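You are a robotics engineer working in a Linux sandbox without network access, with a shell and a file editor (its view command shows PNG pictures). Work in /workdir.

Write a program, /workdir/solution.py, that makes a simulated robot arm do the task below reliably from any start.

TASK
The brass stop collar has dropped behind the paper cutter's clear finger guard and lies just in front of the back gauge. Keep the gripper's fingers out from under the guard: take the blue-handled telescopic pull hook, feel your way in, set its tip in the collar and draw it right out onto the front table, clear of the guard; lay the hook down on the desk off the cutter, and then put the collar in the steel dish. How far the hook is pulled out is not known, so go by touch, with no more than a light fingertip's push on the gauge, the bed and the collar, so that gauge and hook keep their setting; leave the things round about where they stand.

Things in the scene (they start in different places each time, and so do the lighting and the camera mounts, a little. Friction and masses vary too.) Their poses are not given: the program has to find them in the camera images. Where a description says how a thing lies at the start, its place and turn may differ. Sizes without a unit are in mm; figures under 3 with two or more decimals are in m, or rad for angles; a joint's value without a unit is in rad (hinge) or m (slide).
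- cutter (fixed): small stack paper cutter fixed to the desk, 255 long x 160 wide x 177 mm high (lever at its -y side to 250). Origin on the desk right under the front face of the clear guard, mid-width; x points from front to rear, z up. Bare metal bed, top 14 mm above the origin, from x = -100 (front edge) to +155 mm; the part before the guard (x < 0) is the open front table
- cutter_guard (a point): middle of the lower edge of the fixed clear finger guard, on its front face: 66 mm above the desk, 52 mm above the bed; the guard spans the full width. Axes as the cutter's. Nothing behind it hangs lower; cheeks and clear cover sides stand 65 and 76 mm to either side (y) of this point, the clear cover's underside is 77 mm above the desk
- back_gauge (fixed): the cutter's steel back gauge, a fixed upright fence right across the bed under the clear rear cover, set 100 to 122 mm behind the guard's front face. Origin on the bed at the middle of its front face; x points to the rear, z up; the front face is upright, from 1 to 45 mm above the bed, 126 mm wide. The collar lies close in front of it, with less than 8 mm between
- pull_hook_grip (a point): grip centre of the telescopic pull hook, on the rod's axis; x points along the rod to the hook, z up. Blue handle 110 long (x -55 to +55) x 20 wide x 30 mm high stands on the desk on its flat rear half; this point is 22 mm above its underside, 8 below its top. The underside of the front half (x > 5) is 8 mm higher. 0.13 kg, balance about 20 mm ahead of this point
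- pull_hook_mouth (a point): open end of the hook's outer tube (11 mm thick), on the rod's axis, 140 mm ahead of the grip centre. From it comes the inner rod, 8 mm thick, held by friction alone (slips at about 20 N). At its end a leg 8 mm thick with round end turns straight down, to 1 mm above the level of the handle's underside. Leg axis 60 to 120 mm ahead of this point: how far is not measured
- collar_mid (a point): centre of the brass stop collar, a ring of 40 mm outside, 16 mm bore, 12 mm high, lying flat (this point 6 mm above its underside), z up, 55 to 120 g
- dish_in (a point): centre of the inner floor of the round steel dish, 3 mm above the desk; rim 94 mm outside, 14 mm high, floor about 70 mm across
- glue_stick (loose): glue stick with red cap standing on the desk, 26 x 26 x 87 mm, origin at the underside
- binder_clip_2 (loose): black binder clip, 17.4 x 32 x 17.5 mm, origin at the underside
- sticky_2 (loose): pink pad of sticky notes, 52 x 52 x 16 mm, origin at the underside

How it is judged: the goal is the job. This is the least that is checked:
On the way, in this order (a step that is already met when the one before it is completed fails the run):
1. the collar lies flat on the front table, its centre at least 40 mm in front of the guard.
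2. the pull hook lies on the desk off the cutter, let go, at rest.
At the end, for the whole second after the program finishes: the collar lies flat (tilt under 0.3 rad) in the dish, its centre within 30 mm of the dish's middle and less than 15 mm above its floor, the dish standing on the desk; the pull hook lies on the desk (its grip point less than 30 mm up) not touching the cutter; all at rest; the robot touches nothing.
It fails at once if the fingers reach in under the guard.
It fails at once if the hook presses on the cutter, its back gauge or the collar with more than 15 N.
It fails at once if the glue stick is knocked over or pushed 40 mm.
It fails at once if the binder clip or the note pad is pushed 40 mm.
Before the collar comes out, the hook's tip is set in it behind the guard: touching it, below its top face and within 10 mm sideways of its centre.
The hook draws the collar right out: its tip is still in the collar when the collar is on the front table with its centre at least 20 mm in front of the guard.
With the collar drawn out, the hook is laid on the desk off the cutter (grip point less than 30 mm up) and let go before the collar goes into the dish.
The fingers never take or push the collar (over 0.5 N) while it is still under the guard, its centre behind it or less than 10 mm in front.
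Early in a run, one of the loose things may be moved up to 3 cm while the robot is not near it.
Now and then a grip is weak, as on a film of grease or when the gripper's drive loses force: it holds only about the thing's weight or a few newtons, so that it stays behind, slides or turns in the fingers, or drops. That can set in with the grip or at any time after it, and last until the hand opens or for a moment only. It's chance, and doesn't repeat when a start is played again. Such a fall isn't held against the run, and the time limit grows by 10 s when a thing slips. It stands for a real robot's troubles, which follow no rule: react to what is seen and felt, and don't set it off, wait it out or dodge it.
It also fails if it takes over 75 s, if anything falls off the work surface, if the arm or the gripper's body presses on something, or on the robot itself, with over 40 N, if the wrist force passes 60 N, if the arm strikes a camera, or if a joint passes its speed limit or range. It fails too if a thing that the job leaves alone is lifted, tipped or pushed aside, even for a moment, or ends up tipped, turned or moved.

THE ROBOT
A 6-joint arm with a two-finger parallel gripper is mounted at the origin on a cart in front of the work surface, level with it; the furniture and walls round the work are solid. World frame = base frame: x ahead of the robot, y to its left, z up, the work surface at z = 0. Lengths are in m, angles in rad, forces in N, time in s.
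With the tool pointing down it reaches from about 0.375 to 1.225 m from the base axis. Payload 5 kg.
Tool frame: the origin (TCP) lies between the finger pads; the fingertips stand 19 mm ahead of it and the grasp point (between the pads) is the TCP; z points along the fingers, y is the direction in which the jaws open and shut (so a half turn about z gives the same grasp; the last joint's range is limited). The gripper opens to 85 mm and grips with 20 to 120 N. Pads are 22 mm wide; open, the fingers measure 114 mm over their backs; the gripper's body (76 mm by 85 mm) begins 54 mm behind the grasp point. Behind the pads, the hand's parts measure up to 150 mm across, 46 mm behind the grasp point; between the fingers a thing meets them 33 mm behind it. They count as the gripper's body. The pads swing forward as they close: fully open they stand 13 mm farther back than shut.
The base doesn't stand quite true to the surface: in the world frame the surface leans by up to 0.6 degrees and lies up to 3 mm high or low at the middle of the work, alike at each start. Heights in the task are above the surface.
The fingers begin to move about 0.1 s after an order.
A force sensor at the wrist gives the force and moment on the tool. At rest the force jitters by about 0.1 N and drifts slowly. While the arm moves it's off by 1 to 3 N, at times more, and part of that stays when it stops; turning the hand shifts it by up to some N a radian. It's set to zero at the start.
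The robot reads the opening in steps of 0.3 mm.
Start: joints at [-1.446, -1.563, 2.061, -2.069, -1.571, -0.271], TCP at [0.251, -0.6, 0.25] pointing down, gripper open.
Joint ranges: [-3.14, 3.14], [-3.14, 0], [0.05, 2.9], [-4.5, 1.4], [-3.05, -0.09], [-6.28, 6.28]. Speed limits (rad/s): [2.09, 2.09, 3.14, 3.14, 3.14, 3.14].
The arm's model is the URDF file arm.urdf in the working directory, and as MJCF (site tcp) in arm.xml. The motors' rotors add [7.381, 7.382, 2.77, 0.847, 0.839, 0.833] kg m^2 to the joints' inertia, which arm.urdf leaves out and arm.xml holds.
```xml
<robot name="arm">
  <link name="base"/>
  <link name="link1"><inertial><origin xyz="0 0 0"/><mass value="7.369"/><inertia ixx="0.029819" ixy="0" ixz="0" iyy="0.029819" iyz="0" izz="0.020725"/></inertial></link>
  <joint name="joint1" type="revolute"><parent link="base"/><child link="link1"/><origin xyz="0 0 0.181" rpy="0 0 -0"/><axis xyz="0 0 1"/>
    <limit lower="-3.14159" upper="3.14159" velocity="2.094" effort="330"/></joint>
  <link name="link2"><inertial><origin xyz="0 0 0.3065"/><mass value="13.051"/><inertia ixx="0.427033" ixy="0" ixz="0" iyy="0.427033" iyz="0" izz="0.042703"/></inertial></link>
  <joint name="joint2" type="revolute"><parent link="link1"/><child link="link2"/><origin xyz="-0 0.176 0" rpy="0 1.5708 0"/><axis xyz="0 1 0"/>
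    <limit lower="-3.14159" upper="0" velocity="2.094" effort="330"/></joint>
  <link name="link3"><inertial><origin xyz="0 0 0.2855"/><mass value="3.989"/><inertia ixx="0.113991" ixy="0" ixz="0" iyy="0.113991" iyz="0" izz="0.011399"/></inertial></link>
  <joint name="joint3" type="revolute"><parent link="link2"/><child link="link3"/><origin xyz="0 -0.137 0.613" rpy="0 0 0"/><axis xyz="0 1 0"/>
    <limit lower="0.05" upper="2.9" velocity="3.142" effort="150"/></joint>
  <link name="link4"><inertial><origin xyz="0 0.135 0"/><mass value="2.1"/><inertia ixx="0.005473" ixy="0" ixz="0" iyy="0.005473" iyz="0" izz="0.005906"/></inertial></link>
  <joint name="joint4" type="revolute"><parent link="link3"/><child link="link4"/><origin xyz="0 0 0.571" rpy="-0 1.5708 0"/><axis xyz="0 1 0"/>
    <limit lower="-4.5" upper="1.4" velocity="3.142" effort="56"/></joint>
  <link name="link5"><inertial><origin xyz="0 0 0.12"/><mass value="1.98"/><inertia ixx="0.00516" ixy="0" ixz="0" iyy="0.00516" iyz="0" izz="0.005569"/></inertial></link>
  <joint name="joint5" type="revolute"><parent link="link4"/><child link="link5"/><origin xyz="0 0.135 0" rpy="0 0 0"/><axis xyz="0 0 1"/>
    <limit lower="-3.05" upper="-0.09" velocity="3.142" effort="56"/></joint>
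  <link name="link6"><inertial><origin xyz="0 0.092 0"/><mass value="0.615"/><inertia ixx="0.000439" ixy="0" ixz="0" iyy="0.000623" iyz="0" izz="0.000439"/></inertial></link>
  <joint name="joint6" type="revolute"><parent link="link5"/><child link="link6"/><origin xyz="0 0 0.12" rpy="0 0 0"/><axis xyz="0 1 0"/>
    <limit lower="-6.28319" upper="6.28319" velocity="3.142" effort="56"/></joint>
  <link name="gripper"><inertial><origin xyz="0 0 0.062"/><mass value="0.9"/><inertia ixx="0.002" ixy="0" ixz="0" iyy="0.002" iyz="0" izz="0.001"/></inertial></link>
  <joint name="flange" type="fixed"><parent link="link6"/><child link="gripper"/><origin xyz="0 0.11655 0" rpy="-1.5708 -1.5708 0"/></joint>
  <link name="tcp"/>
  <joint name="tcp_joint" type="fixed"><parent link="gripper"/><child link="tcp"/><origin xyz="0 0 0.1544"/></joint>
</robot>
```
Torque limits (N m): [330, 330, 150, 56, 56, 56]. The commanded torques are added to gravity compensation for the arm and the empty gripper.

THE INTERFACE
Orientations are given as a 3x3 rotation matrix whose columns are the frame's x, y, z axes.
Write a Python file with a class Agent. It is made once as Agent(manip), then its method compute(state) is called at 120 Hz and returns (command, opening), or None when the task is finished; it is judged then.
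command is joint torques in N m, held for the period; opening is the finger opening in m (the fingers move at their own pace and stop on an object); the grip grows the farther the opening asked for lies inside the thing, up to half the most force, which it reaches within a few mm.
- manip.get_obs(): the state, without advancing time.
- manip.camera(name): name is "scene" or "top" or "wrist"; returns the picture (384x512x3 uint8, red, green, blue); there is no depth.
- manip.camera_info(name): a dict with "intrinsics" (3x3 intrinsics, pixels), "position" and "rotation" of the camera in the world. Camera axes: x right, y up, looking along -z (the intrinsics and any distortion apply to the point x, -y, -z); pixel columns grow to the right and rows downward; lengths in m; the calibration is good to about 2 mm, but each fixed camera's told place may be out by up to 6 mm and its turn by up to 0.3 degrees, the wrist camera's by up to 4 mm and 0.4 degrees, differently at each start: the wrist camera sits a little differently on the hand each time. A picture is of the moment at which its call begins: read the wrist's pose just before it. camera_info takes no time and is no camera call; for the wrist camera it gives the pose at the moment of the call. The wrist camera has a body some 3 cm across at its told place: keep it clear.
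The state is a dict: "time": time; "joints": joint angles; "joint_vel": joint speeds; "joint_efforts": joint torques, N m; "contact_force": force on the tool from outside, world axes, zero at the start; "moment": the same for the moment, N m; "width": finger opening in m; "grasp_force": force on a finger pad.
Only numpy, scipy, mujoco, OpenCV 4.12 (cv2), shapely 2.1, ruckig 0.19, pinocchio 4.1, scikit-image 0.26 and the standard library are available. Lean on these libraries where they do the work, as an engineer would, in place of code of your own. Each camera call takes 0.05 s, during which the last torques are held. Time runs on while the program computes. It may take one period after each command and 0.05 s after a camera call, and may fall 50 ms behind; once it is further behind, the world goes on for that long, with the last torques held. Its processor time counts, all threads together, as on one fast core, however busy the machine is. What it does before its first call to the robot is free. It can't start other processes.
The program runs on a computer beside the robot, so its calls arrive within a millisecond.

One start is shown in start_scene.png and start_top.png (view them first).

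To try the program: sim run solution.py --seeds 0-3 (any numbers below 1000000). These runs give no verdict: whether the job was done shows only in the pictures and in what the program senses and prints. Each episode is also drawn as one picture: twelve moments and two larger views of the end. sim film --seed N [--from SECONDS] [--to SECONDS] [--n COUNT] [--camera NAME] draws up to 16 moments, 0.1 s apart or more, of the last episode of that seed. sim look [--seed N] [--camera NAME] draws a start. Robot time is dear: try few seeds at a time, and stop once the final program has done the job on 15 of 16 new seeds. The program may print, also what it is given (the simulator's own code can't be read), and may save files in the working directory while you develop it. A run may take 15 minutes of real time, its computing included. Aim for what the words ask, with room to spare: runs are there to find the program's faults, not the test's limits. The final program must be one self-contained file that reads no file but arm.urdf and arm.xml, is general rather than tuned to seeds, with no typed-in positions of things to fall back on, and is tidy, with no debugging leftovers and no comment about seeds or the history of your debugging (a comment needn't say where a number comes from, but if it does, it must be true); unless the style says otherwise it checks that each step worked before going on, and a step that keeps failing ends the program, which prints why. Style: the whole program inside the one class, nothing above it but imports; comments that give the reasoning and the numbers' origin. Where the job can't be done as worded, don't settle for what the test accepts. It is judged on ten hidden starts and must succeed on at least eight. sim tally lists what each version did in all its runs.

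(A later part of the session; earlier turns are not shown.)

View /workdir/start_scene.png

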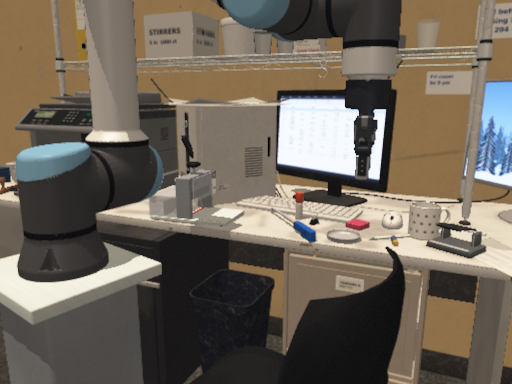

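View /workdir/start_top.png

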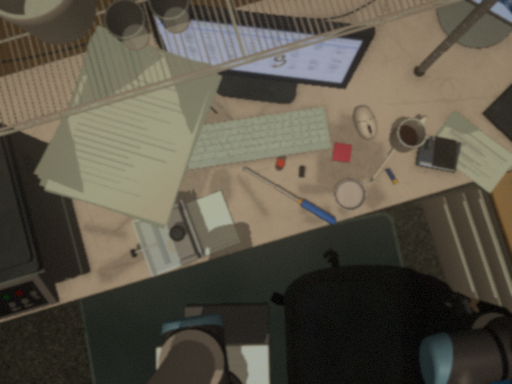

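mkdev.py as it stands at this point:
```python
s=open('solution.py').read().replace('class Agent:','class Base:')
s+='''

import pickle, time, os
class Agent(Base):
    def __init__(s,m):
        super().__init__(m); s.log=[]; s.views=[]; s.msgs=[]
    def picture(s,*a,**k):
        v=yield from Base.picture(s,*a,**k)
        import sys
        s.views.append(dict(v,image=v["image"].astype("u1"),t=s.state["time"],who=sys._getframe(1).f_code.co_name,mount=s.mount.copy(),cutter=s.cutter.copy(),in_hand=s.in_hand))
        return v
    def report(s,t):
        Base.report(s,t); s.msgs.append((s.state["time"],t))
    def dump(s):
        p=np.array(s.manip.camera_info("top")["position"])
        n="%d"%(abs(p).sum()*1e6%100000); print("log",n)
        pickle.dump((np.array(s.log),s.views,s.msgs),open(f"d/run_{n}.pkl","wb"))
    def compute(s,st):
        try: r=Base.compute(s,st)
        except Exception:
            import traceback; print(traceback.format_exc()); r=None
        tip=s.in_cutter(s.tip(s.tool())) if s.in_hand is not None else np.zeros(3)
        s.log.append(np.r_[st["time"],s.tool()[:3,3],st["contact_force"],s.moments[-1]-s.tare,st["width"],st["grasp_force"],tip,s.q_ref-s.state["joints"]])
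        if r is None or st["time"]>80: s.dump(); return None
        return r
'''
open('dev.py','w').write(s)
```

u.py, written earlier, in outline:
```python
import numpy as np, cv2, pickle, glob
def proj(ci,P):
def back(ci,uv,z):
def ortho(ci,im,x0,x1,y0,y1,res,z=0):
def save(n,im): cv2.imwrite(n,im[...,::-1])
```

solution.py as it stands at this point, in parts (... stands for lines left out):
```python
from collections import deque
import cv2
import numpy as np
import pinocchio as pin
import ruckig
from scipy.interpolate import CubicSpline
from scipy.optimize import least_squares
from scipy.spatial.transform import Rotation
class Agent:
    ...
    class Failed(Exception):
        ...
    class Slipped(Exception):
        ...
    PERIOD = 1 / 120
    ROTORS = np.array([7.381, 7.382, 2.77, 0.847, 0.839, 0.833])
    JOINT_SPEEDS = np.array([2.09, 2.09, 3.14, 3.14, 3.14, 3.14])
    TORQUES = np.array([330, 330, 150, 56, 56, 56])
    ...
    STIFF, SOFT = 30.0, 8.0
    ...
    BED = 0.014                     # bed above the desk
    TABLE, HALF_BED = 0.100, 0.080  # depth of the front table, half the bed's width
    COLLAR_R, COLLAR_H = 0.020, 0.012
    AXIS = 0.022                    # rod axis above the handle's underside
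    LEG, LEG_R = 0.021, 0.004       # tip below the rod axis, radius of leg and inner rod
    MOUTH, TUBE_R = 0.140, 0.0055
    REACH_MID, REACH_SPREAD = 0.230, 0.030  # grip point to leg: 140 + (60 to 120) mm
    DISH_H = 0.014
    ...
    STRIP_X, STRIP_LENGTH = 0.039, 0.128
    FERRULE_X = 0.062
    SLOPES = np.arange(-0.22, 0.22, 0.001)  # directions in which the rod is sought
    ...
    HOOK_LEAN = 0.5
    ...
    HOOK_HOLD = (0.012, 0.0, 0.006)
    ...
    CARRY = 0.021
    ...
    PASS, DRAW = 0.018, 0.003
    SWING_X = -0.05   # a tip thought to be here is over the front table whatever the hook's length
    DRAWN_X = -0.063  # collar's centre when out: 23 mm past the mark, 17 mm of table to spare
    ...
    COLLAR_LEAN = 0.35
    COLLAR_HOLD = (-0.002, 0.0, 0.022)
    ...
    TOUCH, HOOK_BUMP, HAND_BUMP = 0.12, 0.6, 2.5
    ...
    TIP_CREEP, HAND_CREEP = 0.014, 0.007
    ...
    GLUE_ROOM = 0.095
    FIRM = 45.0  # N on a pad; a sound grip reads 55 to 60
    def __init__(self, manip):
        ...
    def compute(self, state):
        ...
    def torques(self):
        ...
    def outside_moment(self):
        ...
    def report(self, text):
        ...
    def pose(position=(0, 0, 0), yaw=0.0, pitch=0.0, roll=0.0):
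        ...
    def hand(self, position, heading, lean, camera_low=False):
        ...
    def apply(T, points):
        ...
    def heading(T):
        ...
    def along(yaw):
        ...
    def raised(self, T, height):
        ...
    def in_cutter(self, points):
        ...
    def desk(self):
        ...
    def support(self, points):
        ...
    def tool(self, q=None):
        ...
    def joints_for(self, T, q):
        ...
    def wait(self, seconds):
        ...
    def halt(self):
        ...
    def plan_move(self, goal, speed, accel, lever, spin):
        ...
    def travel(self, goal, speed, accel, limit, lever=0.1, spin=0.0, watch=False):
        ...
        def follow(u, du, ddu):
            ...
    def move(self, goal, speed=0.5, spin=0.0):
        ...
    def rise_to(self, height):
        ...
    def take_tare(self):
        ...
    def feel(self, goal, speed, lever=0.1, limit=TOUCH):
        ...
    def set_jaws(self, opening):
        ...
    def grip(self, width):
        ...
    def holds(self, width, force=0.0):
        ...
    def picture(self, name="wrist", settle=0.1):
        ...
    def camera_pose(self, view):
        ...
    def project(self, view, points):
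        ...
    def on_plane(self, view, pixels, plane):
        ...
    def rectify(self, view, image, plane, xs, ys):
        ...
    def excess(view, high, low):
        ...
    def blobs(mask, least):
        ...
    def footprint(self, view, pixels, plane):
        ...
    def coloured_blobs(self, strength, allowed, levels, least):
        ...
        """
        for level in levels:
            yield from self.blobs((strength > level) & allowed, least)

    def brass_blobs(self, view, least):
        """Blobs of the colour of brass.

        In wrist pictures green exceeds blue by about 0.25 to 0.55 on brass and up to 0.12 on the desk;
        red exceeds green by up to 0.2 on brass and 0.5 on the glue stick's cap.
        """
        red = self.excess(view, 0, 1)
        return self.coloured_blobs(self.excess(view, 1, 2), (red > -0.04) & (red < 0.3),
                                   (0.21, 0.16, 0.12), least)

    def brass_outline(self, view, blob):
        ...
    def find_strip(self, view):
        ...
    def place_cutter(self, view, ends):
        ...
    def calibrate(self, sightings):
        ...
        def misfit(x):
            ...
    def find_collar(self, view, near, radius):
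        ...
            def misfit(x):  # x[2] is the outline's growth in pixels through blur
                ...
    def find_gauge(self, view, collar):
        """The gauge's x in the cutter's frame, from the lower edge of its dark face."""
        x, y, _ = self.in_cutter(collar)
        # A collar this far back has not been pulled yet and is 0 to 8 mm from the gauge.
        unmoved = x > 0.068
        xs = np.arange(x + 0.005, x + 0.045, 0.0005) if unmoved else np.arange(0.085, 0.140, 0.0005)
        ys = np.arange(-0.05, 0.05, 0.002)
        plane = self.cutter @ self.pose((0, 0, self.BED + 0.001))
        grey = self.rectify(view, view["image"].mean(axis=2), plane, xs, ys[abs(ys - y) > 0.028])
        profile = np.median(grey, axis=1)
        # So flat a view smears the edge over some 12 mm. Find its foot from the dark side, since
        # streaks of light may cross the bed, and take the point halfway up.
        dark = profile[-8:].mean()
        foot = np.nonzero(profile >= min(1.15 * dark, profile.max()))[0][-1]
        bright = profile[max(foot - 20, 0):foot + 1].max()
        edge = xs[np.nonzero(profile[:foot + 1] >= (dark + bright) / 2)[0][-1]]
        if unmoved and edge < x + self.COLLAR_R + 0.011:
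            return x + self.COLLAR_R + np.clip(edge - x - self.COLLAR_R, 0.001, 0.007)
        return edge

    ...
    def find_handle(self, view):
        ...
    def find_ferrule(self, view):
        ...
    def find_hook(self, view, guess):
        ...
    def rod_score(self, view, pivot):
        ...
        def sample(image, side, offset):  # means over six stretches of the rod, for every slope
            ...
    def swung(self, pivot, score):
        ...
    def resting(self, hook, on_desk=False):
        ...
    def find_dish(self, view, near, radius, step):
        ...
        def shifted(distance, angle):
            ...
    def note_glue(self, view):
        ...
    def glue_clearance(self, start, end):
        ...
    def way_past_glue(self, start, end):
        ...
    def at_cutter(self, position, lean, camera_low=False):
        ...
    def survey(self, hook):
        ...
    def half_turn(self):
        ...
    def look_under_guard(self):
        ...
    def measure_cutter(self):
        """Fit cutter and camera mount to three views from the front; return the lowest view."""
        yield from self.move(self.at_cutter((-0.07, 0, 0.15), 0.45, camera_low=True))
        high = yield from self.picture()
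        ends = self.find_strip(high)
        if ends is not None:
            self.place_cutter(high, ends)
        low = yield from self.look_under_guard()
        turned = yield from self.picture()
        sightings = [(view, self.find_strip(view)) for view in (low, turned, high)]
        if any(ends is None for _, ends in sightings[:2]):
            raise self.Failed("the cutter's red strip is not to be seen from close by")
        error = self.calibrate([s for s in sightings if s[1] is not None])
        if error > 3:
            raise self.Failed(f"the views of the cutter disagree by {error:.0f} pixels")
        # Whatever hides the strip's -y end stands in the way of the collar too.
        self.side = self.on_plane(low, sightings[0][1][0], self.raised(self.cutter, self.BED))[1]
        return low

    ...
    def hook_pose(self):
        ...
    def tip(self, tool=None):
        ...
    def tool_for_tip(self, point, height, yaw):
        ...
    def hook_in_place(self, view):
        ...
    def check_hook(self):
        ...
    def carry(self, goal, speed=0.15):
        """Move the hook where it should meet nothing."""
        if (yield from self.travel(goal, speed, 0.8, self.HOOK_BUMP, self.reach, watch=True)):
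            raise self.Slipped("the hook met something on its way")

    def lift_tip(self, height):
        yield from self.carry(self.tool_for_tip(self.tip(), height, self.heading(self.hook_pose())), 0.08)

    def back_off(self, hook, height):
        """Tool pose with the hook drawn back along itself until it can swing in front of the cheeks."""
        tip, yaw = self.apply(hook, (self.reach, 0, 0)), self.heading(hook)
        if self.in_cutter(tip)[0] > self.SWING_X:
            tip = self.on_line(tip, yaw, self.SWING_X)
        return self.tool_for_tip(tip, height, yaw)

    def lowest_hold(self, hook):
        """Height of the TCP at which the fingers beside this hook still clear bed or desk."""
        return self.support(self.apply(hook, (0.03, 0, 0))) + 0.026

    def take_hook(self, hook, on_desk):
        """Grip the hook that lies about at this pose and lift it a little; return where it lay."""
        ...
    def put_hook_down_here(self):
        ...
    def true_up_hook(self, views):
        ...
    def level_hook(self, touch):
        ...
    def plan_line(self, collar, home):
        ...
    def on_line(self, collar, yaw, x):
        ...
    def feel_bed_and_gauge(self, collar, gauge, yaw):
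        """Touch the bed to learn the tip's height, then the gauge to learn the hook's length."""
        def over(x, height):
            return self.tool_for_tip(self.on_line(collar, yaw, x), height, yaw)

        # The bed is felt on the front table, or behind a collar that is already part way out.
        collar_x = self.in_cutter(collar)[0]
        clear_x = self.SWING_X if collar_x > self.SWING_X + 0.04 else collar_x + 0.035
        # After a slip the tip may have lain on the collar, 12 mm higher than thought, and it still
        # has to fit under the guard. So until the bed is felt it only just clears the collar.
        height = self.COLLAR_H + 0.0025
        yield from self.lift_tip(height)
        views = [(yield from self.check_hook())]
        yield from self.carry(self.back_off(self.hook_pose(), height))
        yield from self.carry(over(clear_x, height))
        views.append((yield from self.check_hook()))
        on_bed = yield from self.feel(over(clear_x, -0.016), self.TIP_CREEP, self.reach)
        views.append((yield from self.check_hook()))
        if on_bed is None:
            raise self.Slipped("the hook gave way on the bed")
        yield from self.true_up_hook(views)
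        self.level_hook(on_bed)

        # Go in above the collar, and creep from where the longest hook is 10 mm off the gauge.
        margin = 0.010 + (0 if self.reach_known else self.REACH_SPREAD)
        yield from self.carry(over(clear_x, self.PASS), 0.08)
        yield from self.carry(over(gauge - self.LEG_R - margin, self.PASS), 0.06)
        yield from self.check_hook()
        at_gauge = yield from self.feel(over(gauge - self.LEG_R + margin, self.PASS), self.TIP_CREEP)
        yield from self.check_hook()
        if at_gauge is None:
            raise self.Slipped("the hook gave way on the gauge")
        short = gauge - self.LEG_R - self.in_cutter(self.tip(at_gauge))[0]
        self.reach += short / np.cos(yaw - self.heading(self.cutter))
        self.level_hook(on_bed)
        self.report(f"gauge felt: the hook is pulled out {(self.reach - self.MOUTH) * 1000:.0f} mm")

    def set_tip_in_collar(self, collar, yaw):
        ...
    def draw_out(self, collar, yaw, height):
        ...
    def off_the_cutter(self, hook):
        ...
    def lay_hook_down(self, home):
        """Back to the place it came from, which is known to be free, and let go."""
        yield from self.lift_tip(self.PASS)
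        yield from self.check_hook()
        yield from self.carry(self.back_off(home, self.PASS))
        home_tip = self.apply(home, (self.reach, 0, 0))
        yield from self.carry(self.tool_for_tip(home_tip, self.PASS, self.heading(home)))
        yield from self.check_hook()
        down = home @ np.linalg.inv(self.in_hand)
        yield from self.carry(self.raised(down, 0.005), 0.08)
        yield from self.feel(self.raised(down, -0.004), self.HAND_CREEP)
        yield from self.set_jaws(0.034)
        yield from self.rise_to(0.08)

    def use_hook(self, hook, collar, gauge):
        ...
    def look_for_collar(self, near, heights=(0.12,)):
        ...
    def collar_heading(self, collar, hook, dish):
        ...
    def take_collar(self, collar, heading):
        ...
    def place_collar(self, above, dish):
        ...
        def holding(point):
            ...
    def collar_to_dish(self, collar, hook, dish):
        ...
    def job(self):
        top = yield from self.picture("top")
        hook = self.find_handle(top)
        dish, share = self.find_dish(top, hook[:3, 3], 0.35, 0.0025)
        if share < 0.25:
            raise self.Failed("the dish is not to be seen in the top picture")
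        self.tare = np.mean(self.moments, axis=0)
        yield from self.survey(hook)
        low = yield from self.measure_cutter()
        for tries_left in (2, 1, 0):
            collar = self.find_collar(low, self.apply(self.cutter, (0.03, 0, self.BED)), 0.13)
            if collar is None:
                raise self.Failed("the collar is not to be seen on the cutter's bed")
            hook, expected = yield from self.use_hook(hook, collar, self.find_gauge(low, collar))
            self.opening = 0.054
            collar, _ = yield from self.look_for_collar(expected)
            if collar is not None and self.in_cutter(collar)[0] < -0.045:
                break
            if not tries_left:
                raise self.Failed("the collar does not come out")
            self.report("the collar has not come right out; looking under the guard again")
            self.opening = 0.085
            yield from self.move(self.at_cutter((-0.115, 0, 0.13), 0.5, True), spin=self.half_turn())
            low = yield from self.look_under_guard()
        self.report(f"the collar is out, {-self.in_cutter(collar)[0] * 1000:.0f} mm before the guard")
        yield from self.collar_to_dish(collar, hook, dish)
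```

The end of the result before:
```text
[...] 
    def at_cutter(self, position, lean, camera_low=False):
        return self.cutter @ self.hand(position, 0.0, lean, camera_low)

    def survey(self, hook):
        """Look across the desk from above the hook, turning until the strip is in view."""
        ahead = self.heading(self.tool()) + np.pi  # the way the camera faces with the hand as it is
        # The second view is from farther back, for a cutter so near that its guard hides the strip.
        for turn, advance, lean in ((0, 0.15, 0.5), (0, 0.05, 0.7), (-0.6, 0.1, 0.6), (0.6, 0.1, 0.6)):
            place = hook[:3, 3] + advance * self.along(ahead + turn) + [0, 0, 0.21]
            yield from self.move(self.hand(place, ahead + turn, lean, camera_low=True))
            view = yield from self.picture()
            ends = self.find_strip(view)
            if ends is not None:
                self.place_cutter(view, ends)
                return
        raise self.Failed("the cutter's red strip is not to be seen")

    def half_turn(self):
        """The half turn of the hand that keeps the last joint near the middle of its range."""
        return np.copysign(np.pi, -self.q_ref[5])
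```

```bash
cd /workdir; python - <<'E'
s=open('solution.py').read()
def rep(a,b):
    global s
    assert s.count(a)==1,(a,s.count(a)); s=s.replace(a,b)
rep('''        # A collar this far back has not been pulled yet and is 0 to 8 mm from the gauge.
        unmoved = x > 0.068
        xs = np.arange(x + 0.005, x + 0.045, 0.0005) if unmoved else np.arange(0.085, 0.140, 0.0005)
        ys = np.arange(-0.05, 0.05, 0.002)
''','''        xs, ys = np.arange(x + 0.005, x + 0.045, 0.0005), np.arange(-0.05, 0.05, 0.002)
''')
rep('''        if unmoved and edge < x + self.COLLAR_R + 0.011:
            return x + self.COLLAR_R + np.clip(edge - x - self.COLLAR_R, 0.001, 0.007)
        return edge
''','''        # The task puts the collar 0 to 8 mm from the gauge.
        return x + self.COLLAR_R + np.clip(edge - x - self.COLLAR_R, 0.001, 0.007)
''')
rep('''        for tries_left in (2, 1, 0):
''','''        gauge = None
        for tries_left in (2, 1, 0):
''')
rep('''            hook, expected = yield from self.use_hook(hook, collar, self.find_gauge(low, collar))
''','''            if gauge is None:
                gauge = self.find_gauge(low, collar)
            hook, expected = yield from self.use_hook(hook, collar, gauge)
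''')
rep("""        In wrist pictures green exceeds blue by about 0.25 to 0.55 on brass and up to 0.12 on the desk;
        red exceeds""","""        In wrist pictures green exceeds blue by about 0.25 to 0.55 on brass and up to 0.12 on the
        desk; red exceeds""")
open('solution.py','w').write(s)
E
sim run solution.py --seeds 5000-5015 > final.txt; grep -v drawn final.txt | sed 's/  peaks.*limit)://'
cat > mont.py <<'E'
import cv2,numpy as np,re,sys
fs=re.findall(r'seed (\d+) drawn, picture: (\S+)',open(sys.argv[1]).read())
ims=[]
for n,f in fs:
    im=cv2.imread(f); p=im[675:]; 
    ims.append(cv2.putText(np.hstack([cv2.resize(p[:,:600],(440,330)),cv2.resize(p[140:350,740:1090],(550,330))]),n,(5,40),0,.8,(0,255,255),2))
for k in range(0,len(ims),8):
    cv2.imwrite(f'pics/m{k//8}.png',np.vstack([np.hstack(ims[i:i+2]) for i in range(k,min(k+8,len(ims)),2)]))
E
python mont.py final.txt
```

```text
seed 5000: ran (41.47 s, 0.07 s of it while the program computed)
 {'wrist_N': 4.78, 'joint_speed': 0.7}
  printed:
     17.8 s  gauge felt: the hook is pulled out 107 mm
     29.4 s  the collar is out, 61 mm before the guard
     40.2 s  done: the collar lies 2 mm from the dish's middle
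seed 5001: ran (41.12 s, 0.05 s of it while the program computed)
 {'wrist_N': 5.81, 'joint_speed': 0.7}
  printed:
     17.3 s  gauge felt: the hook is pulled out 118 mm
     29.2 s  the collar is out, 60 mm before the guard
     39.8 s  done: the collar lies 4 mm from the dish's middle
seed 5002: ran (44.63 s, 0.07 s of it while the program computed)
 {'wrist_N': 5.54, 'joint_speed': 0.7}
  printed:
     20.8 s  gauge felt: the hook is pulled out 71 mm
     32.5 s  the collar is out, 63 mm before the guard
     43.3 s  done: the collar lies 2 mm from the dish's middle
seed 5003: ran (50.92 s, 0.05 s of it while the program computed)
 {'wrist_N': 5.17, 'joint_speed': 0.7}
  printed:
     14.2 s  the hook has shifted in the fingers; taking the hook again
     27.1 s  gauge felt: the hook is pulled out 82 mm
     38.8 s  the collar is out, 62 mm before the guard
     49.6 s  done: the collar lies 0 mm from the dish's middle
seed 5004: ran (52.81 s)
 {'wrist_N': 5.9, 'joint_speed': 0.7}
  printed:
      9.7 s  the grip has failed; taking the hook again
     23.0 s  gauge felt: the hook is pulled out 77 mm
     34.8 s  the collar is out, 64 mm before the guard
     38.9 s  poor grip: 0.039 m, 5 N
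     38.9 s  the collar is not held firmly; looking for the collar
     51.5 s  done: the collar lies 2 mm from the dish's middle
seed 5005: ran (43.78 s)
 {'wrist_N': 5.68, 'joint_speed': 0.7}
  printed:
     20.4 s  gauge felt: the hook is pulled out 78 mm
     32.1 s  the collar is out, 63 mm before the guard
     42.5 s  done: the collar lies 6 mm from the dish's middle
seed 5006: ran (42.58 s)
 {'wrist_N': 4.53, 'joint_speed': 0.7}
  printed:
     18.7 s  gauge felt: the hook is pulled out 101 mm
     30.6 s  the collar is out, 62 mm before the guard
     41.3 s  done: the collar lies 2 mm from the dish's middle
seed 5007: ran (54.83 s)
 {'wrist_N': 5.16, 'joint_speed': 0.7}
  printed:
     18.8 s  gauge felt: the hook is pulled out 94 mm
     30.4 s  the collar is out, 63 mm before the guard
     34.4 s  poor grip: 0.039 m, 16 N
     34.4 s  the collar is not held firmly; looking for the collar
     41.4 s  the grip on the collar has gone weak; looking for the collar
     53.5 s  done: the collar lies 2 mm from the dish's middle
seed 5008: ran (42.94 s)
 {'wrist_N': 4.87, 'joint_speed': 0.7}
  printed:
     18.7 s  gauge felt: the hook is pulled out 99 mm
     30.5 s  the collar is out, 63 mm before the guard
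     41.6 s  done: the collar lies 2 mm from the dish's middle
seed 5009: ran (46.81 s, 0.1 s of it while the program computed)
 {'wrist_N': 5.73, 'joint_speed': 0.7}
  printed:
      9.1 s  poor grip: 0.020 m, 4 N
     22.8 s  gauge felt: the hook is pulled out 66 mm
     34.5 s  the collar is out, 64 mm before the guard
     45.5 s  done: the collar lies 1 mm from the dish's middle
seed 5010: ran (41.06 s)
 {'wrist_N': 4.59, 'joint_speed': 0.7}
  printed:
     17.1 s  gauge felt: the hook is pulled out 120 mm
     29.0 s  the collar is out, 63 mm before the guard
     39.8 s  done: the collar lies 2 mm from the dish's middle
seed 5011: ran (42.12 s)
 {'wrist_N': 6.01, 'joint_speed': 0.7}
  printed:
     17.9 s  gauge felt: the hook is pulled out 112 mm
     29.9 s  the collar is out, 62 mm before the guard
     40.8 s  done: the collar lies 1 mm from the dish's middle
seed 5012: ran (45.9 s)
 {'wrist_N': 4.54, 'joint_speed': 0.7}
  printed:
      9.2 s  poor grip: 0.020 m, 6 N
     21.8 s  gauge felt: the hook is pulled out 79 mm
     33.6 s  the collar is out, 62 mm before the guard
     44.6 s  done: the collar lies 2 mm from the dish's middle
seed 5013: ran (54.74 s)
 {'wrist_N': 5.19, 'joint_speed': 0.7}
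  printed:
     12.9 s  the grip has failed; taking the hook again
     25.3 s  gauge felt: the hook is pulled out 89 mm
     37.1 s  the collar is out, 63 mm before the guard
     41.2 s  poor grip: 0.039 m, 22 N
     41.2 s  the collar is not held firmly; looking for the collar
     53.4 s  done: the collar lies 2 mm from the dish's middle
seed 5014: ran (43.21 s)
 {'wrist_N': 5.02, 'joint_speed': 0.7}
  printed:
     19.3 s  gauge felt: the hook is pulled out 89 mm
     30.9 s  the collar is out, 64 mm before the guard
     41.9 s  done: the collar lies 1 mm from the dish's middle
seed 5015: ran (45.29 s, 0.11 s of it while the program computed)
 {'wrist_N': 4.83, 'joint_speed': 0.7}
  printed:
     10.6 s  the grip has failed; taking the hook again
     21.1 s  gauge felt: the hook is pulled out 118 mm
     32.8 s  the collar is out, 63 mm before the guard
     44.0 s  done: the collar lies 2 mm from the dish's middle
16 run
```

View /workdir/pics/m0.png

View /workdir/pics/m1.png

```bash
cd /workdir; sim tally; grep -n -i -E "seed|debug|TODO|open\(" solution.py; wc -l solution.py; python - <<'E'
import re
s=open('solution.py').read()
for n in set(re.findall(r'def (\w+)',s))|set(re.findall(r'\b[A-Z][A-Z_]{2,}\b',s)):
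    if len(re.findall(r'\b'+n+r'\b',s))<2: print('once:',n)
E
```

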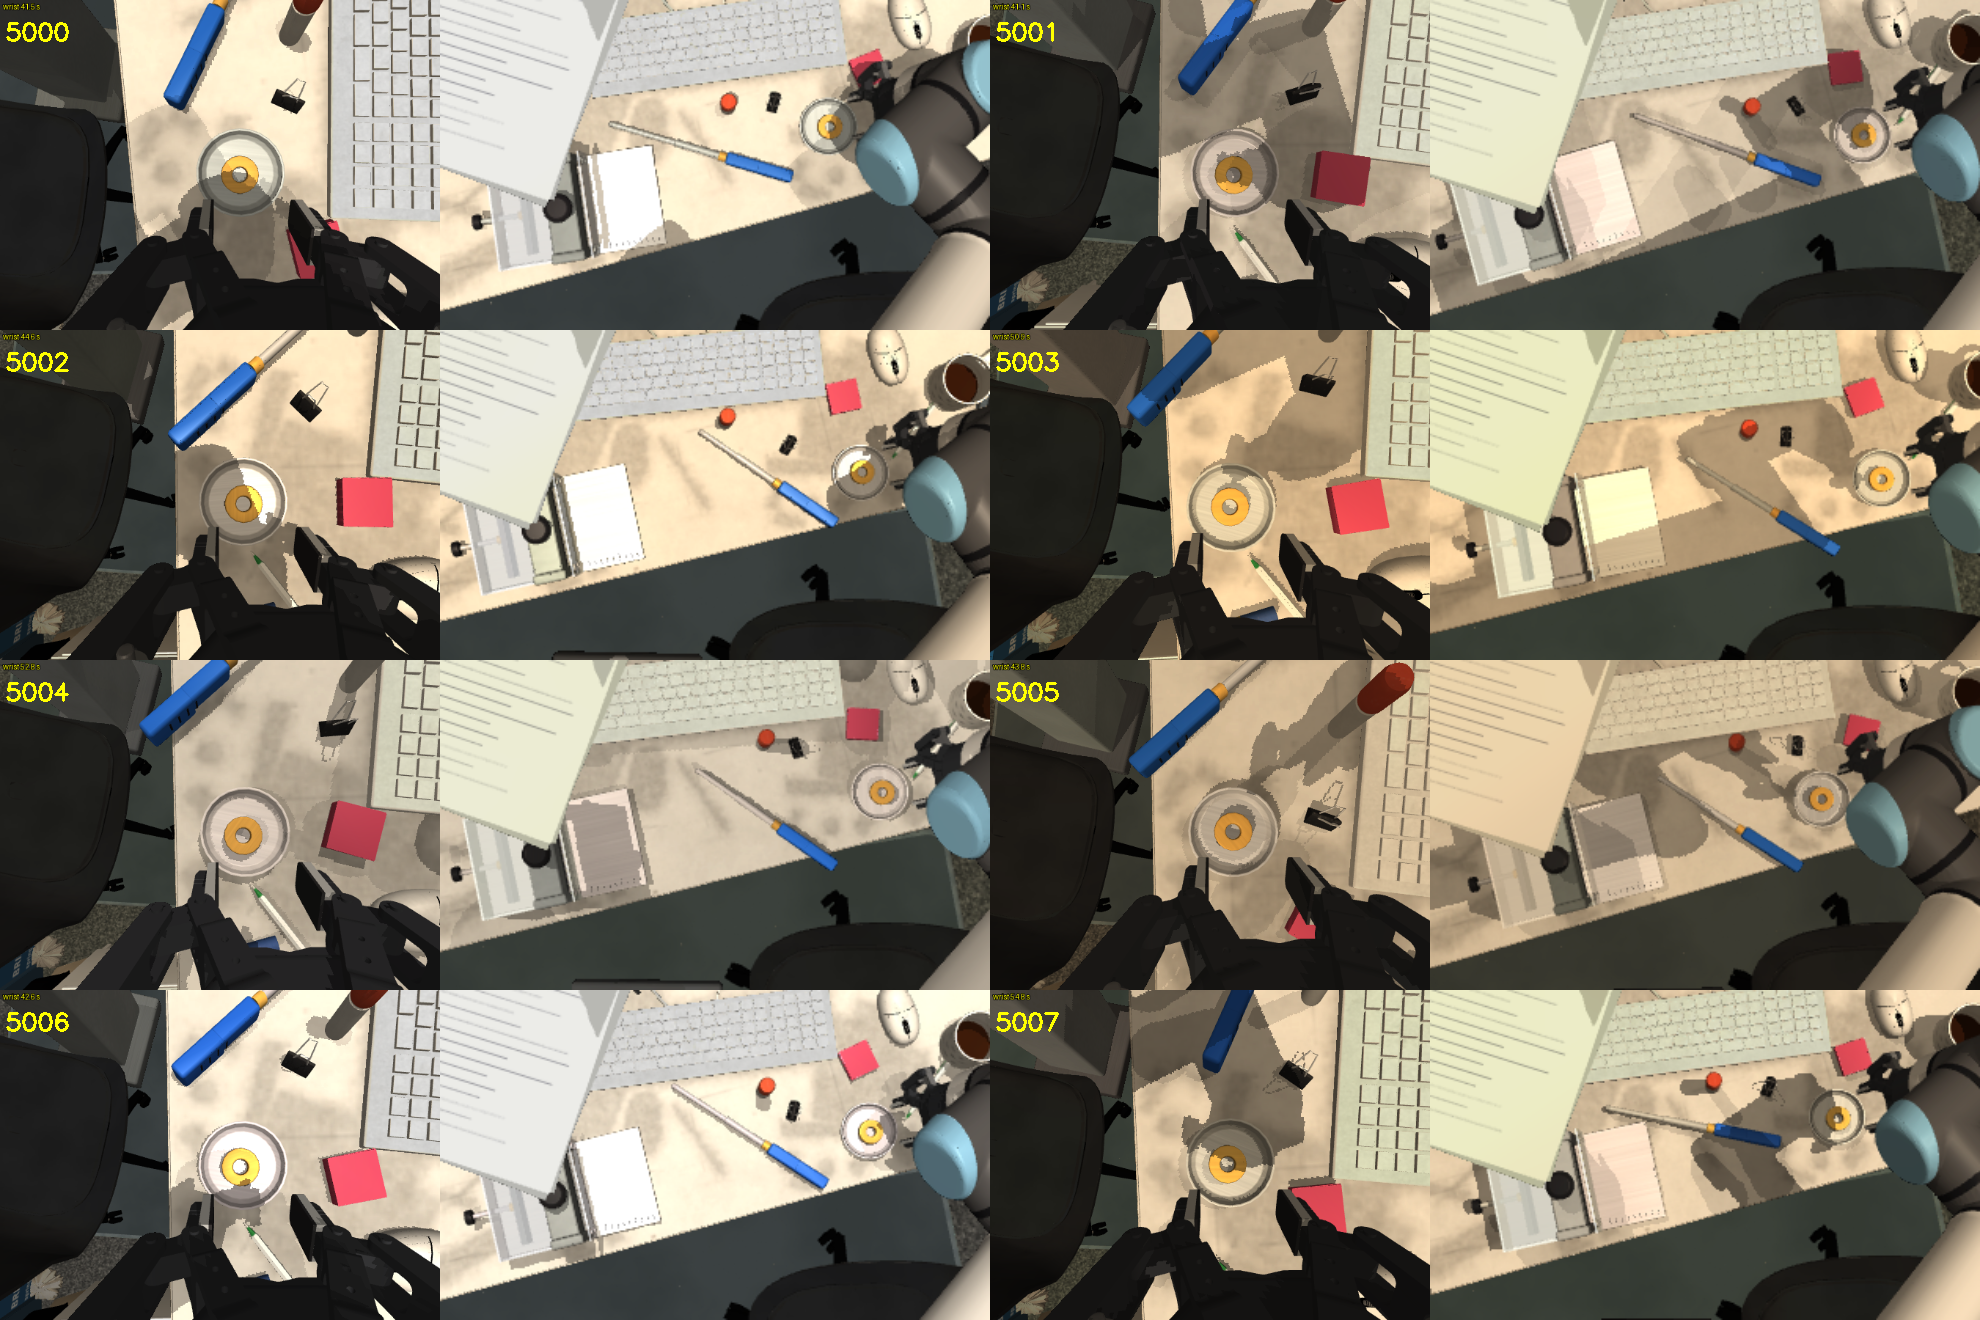

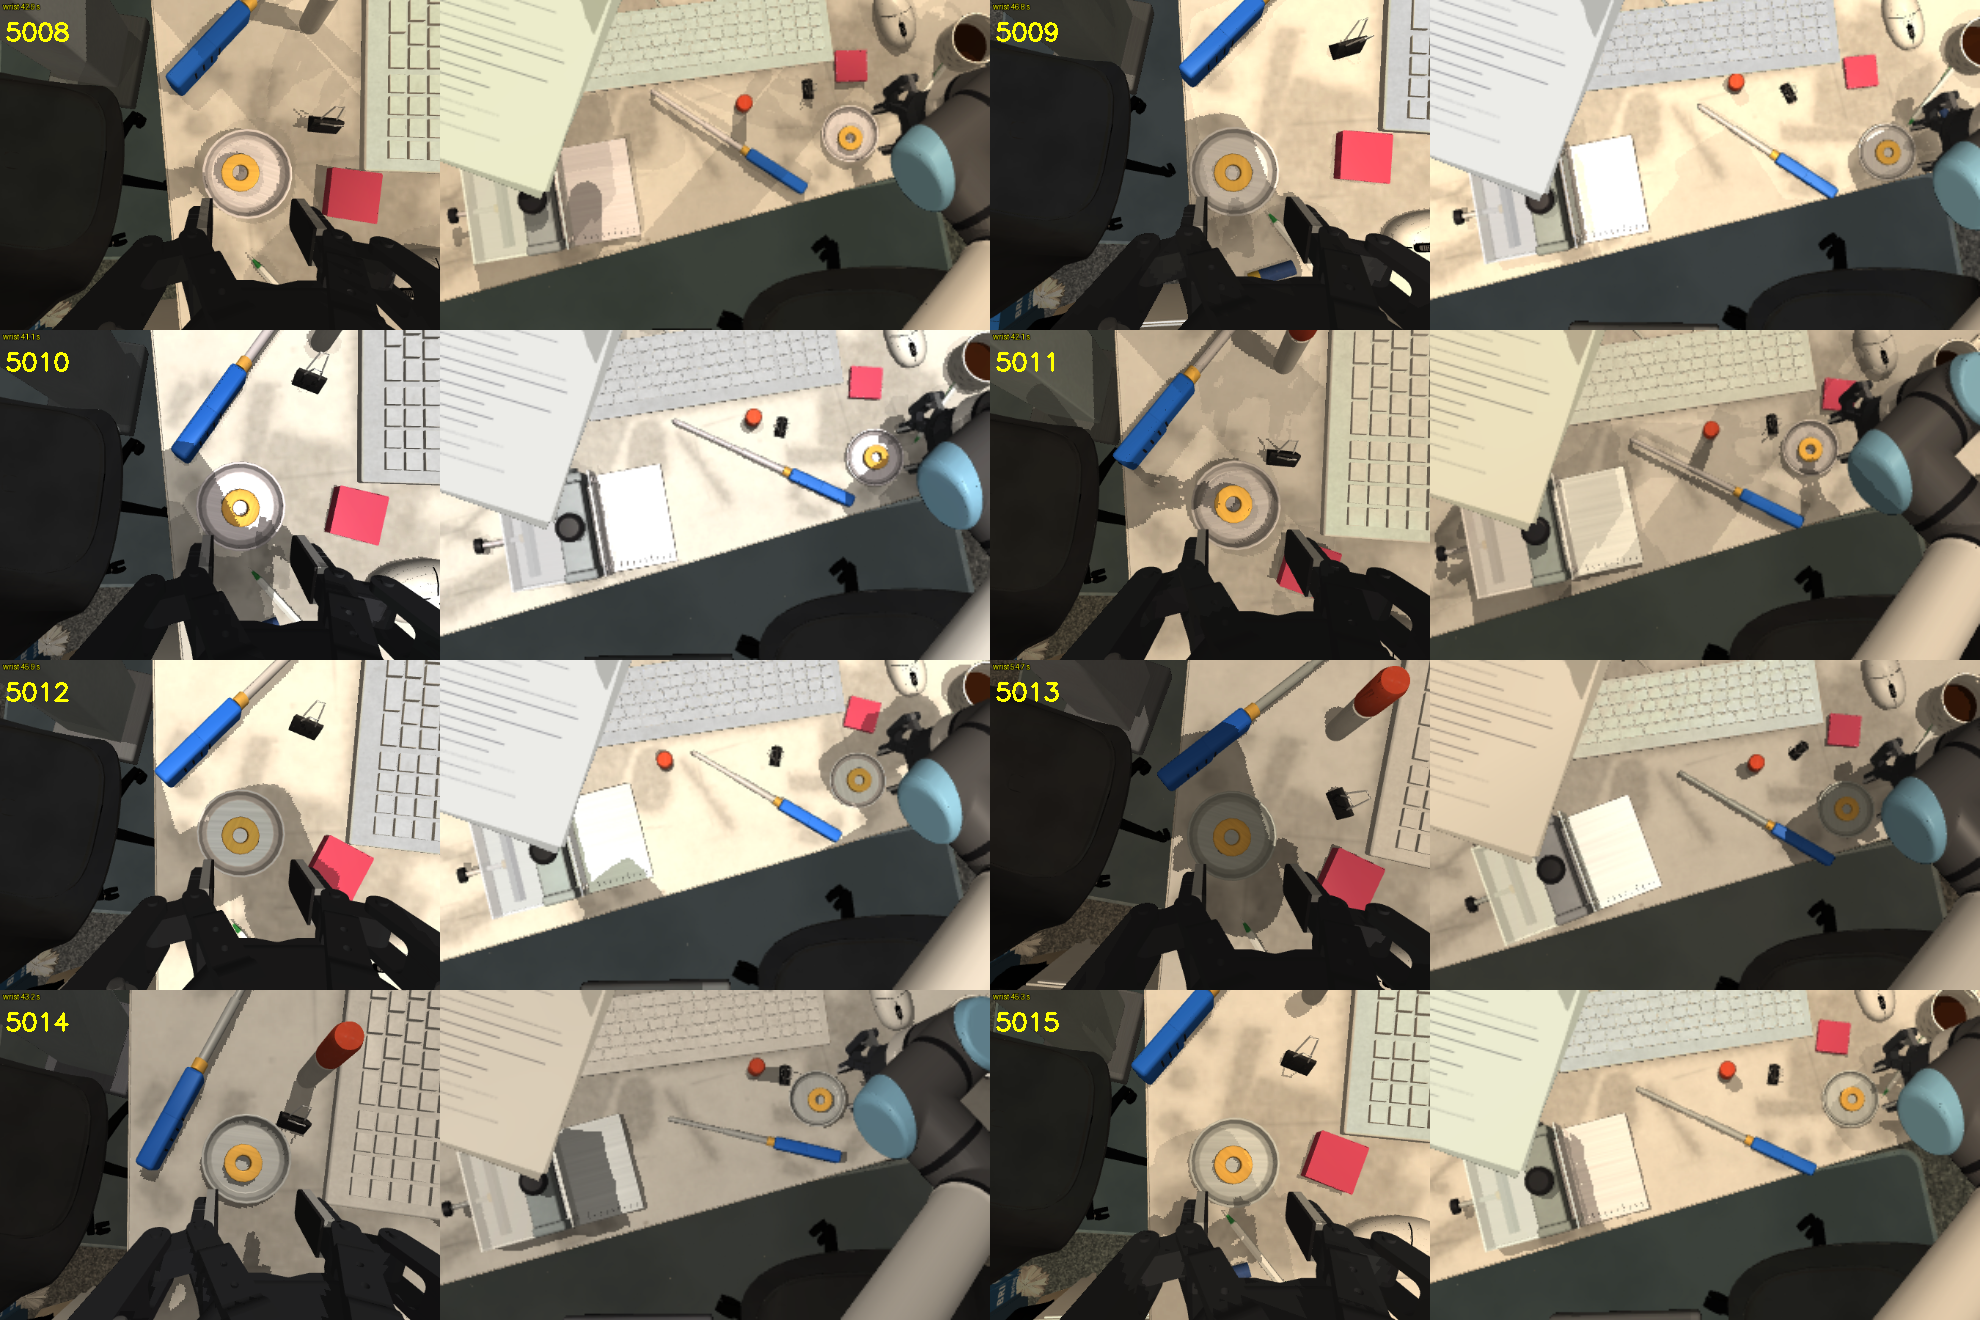

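```text
versions 1-8: 31 runs
version 9, i3.py: 1 runs, on seeds 23; peak wrist force 6 N, highest fall 2 mm, largest shift of a thing to be left alone 0 mm
version 10, i3.py: 1 runs, on seeds 27; peak wrist force 13 N, highest fall 7 mm, largest shift of a thing to be left alone 0 mm
version 11, i1.py: 1 runs, on seeds 25; peak wrist force 5 N, highest fall 7 mm, largest shift of a thing to be left alone 0 mm
version 12, i2.py: 1 runs, on seeds 26; peak wrist force 10 N, highest fall 4 mm, largest shift of a thing to be left alone 0 mm
version 13, i4.py: 1 runs, on seeds 28; peak wrist force 5 N, highest fall 0 mm, largest shift of a thing to be left alone 0 mm
version 14, i4.py: 1 runs, on seeds 32; peak wrist force 11 N, highest fall 19 mm, largest shift of a thing to be left alone 0 mm
version 15, i3.py: 1 runs, on seeds 31; peak wrist force 4 N, highest fall 10 mm, largest shift of a thing to be left alone 0 mm
version 16, i2.py: 1 runs, on seeds 30; peak wrist force 5 N, highest fall 4 mm, largest shift of a thing to be left alone 0 mm
version 17, i1.py: 1 runs, on seeds 29; peak wrist force 6 N, highest fall 25 mm, largest shift of a thing to be left alone 126 mm
version 18, snap.py: 48 runs, on seeds 100-147; peak wrist force 0 N, highest fall 0 mm, largest shift of a thing to be left alone 0 mm
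version 19, dev.py: 4 runs, on seeds 29,106,121,127; peak wrist force 6 N, highest fall 4 mm, largest shift of a thing to be left alone 0 mm
version 20, solution.py as it stands: 16 runs, on seeds 5000-5015; peak wrist force 6 N, highest fall 3 mm, largest shift of a thing to be left alone 2 mm
1125 solution.py
once: compute
once: LOCAL_WORLD_ALIGNED
once: __init__
once: ZYX
once: PID
```

```bash
cd /workdir; sim film --seed 5012 --from 11 --to 14.5 --n 16 --camera top; sim film --seed 5012 --from 28 --to 31 --n 16 --camera top
```

```text
picture: /workdir/pics/part_0_5012.png
picture: /workdir/pics/part_1_5012.png
```

View /workdir/pics/part_0_5012.png

View /workdir/pics/part_1_5012.png

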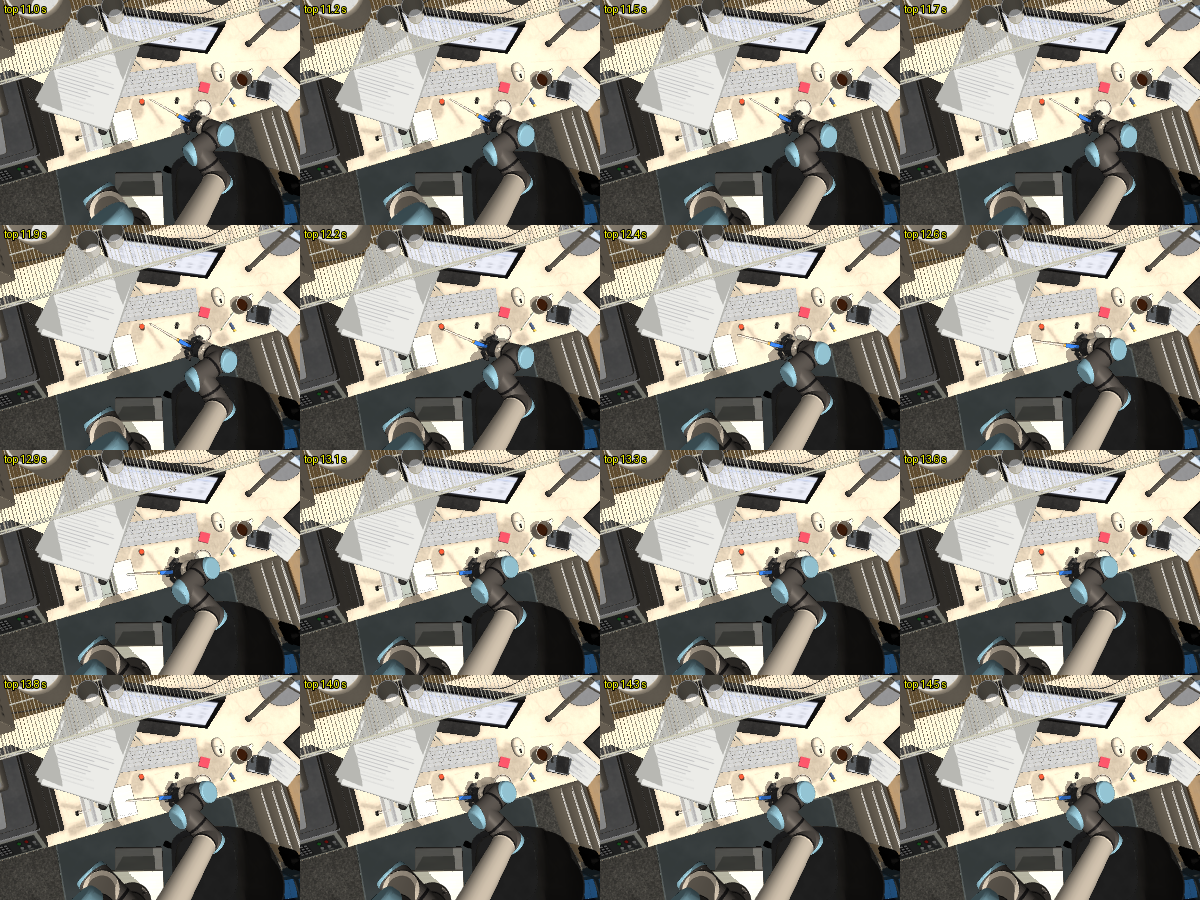

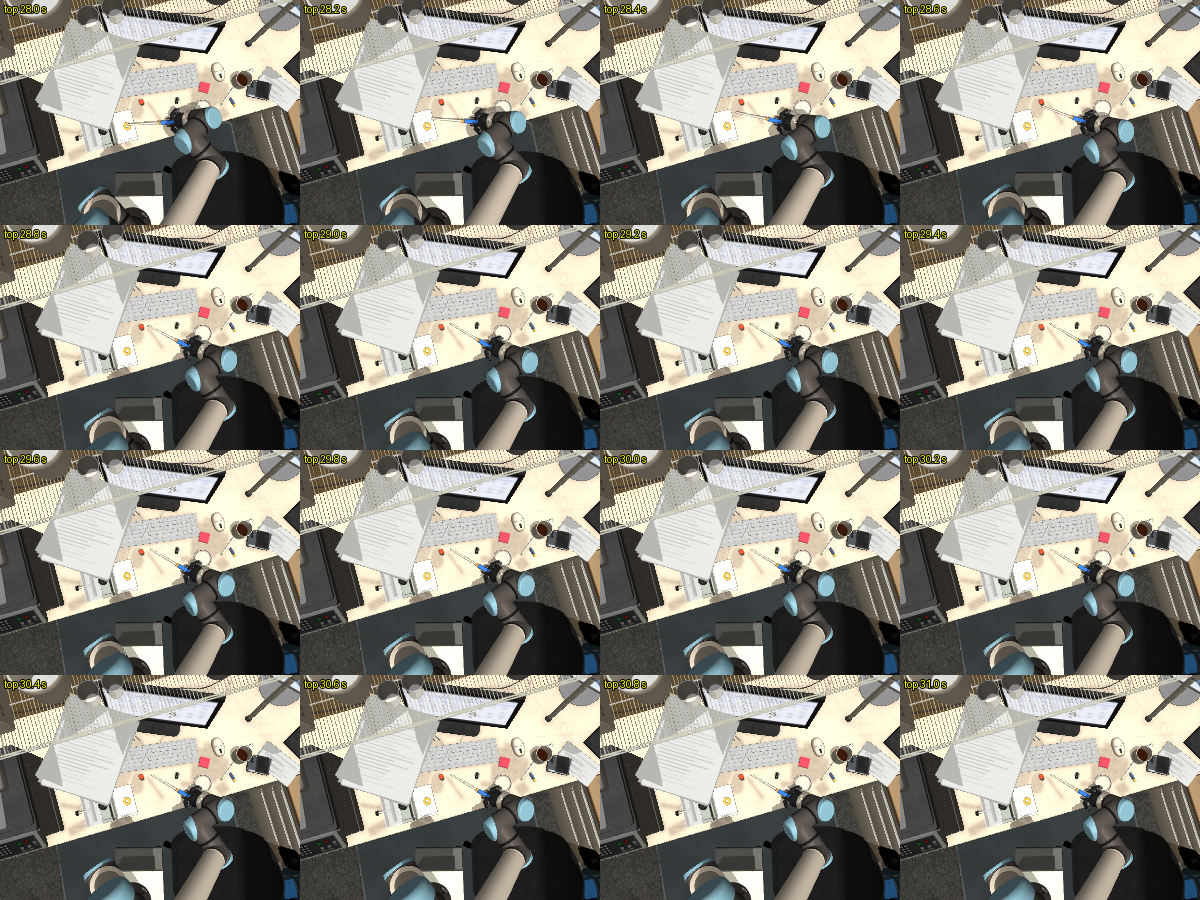

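```bash
cd /workdir; python - <<'E'
s=open('solution.py').read()
def rep(a,b):
    global s
    assert s.count(a)==1,(a,s.count(a)); s=s.replace(a,b)
def between(a,b,new):
    global s
    i=s.index(a); j=s.index(b,i) if b else len(s); s=s[:i]+new+s[j:]
between("    def back_off(","    def lowest_hold(",'''    def back_off(self, hook, height, other):
        """Tool pose with this hook drawn back along itself until it has room to swing.

        The swing, to or from the hook pose other, has to pass the cheeks and the glue stick.
        """
        tip, yaw = self.apply(hook, (self.reach, 0, 0)), self.heading(hook)
        if self.in_cutter(tip)[0] > self.SWING_X:
            tip = self.on_line(tip, yaw, self.SWING_X)
        if self.glue is not None:
            longest = self.reach + (0 if self.reach_known else self.REACH_SPREAD)
            rod = self.apply(other, [[0, 0, 0], [longest, 0, 0]])
            glue_side, swing_side = self.apply(np.linalg.inv(hook), [self.glue, rod[1]])[:, 1]
            # A glue stick on the side that the rod swings away from needs no room. Else 40 mm
            # cover its radius, the rod's, the 10 mm by which the tip's arc bulges, and 13 to spare.
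            for _ in range(15 if glue_side * np.sign(swing_side) > -0.015 else 0):
                here = tip + np.outer([-self.reach, longest - self.reach], self.along(yaw))
                if min(self.glue_clearance(*between) for between in np.linspace(here, rod, 25)) > 0.04:
                    break
                tip = tip - 0.01 * self.along(yaw)
        return self.tool_for_tip(tip, height, yaw)

''')
rep('''        yield from self.carry(self.back_off(self.hook_pose(), height))
        yield from self.carry(over(clear_x, height))
''','''        ready = over(clear_x, height)
        yield from self.carry(self.back_off(self.hook_pose(), height, ready @ self.in_hand))
        yield from self.carry(ready)
''')
rep("self.back_off(home, self.PASS)","self.back_off(home, self.PASS, self.hook_pose())")
rep('''        # Whatever hides the strip's''','''        self.note_glue(turned)  # one near the cutter is out of sight from above the hook
        # Whatever hides the strip's''')
open('solution.py','w').write(s)
E
mv d/run_* d/old; python mkdev.py; sim run dev.py --seeds 5012,5007,29 | grep -v drawn; sim tally | tail -1; python clr.py; python - <<'E'
from u import *
from solution import Agent
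for f in sorted(glob.glob('d/run_*')):
    L,vs,ms=pickle.load(open(f,'rb')); a=Agent(None); a.mount=vs[-1]['mount'];a.cutter=vs[-1]['cutter']
    for v in vs[4:7]:
        a.note_glue(dict(v,image=v['image'].astype('f'))); print(v['who'],a.glue)
    k=(L[:,10]<.022)&(L[:,0]<33)&(L[:,12]!=0); T=a.apply(a.cutter,L[k,12:15]); print(f,'tip-glue min',np.linalg.norm((T-a.glue)[:,:2],axis=1).min())
E
```

```text
seed 5012: ran (45.25 s)
  peaks (forces smoothed over 0.04 s; joint_speed as a share of its limit): {'wrist_N': 4.94, 'joint_speed': 0.7}
  printed:
     21.1 s  gauge felt: the hook is pulled out 79 mm
     33.3 s  the collar is out, 62 mm before the guard
     44.0 s  done: the collar lies 2 mm from the dish's middle
    log 92283
seed 5007: ran (42.26 s)
  peaks (forces smoothed over 0.04 s; joint_speed as a share of its limit): {'wrist_N': 4.9, 'joint_speed': 0.7}
  printed:
     18.8 s  gauge felt: the hook is pulled out 94 mm
     30.4 s  the collar is out, 63 mm before the guard
     41.0 s  done: the collar lies 2 mm from the dish's middle
    log 95943
seed 29: ran (40.95 s)
  peaks (forces smoothed over 0.04 s; joint_speed as a share of its limit): {'wrist_N': 5.14, 'joint_speed': 0.7}
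  printed:
     17.5 s  gauge felt: the hook is pulled out 110 mm
     28.8 s  the collar is out, 62 mm before the guard
     39.6 s  done: the collar lies 3 mm from the dish's middle
    log 7470
3 run
The program as it stands hasn't run.
d/run_7470.pkl glue moved [0.001 0.006] True min dist hook phase 0.044 collar phase 0.097
d/run_92283.pkl glue moved [0. 0.] True min dist hook phase 0.081 collar phase 0.086
d/run_95943.pkl glue moved [0.001 0.   ] True min dist hook phase 0.080 collar phase 0.106
measure_cutter None
take_hook [ 0.60581411 -0.16448168  0.07921254]
take_hook [ 0.60645493 -0.17018736  0.07921254]
d/run_7470.pkl tip-glue min 0.18106730844247193
measure_cutter [ 0.62254962 -0.06239543  0.07790329]
take_hook [ 0.62254962 -0.06239543  0.07790329]
take_hook [ 0.62254962 -0.06239543  0.07790329]
d/run_92283.pkl tip-glue min 0.033684596546055684
measure_cutter None
take_hook [ 0.6519927  -0.16048744  0.07839763]
take_hook [ 0.65121712 -0.1605932   0.07839763]
d/run_95943.pkl tip-glue min 0.17269564917219543
```

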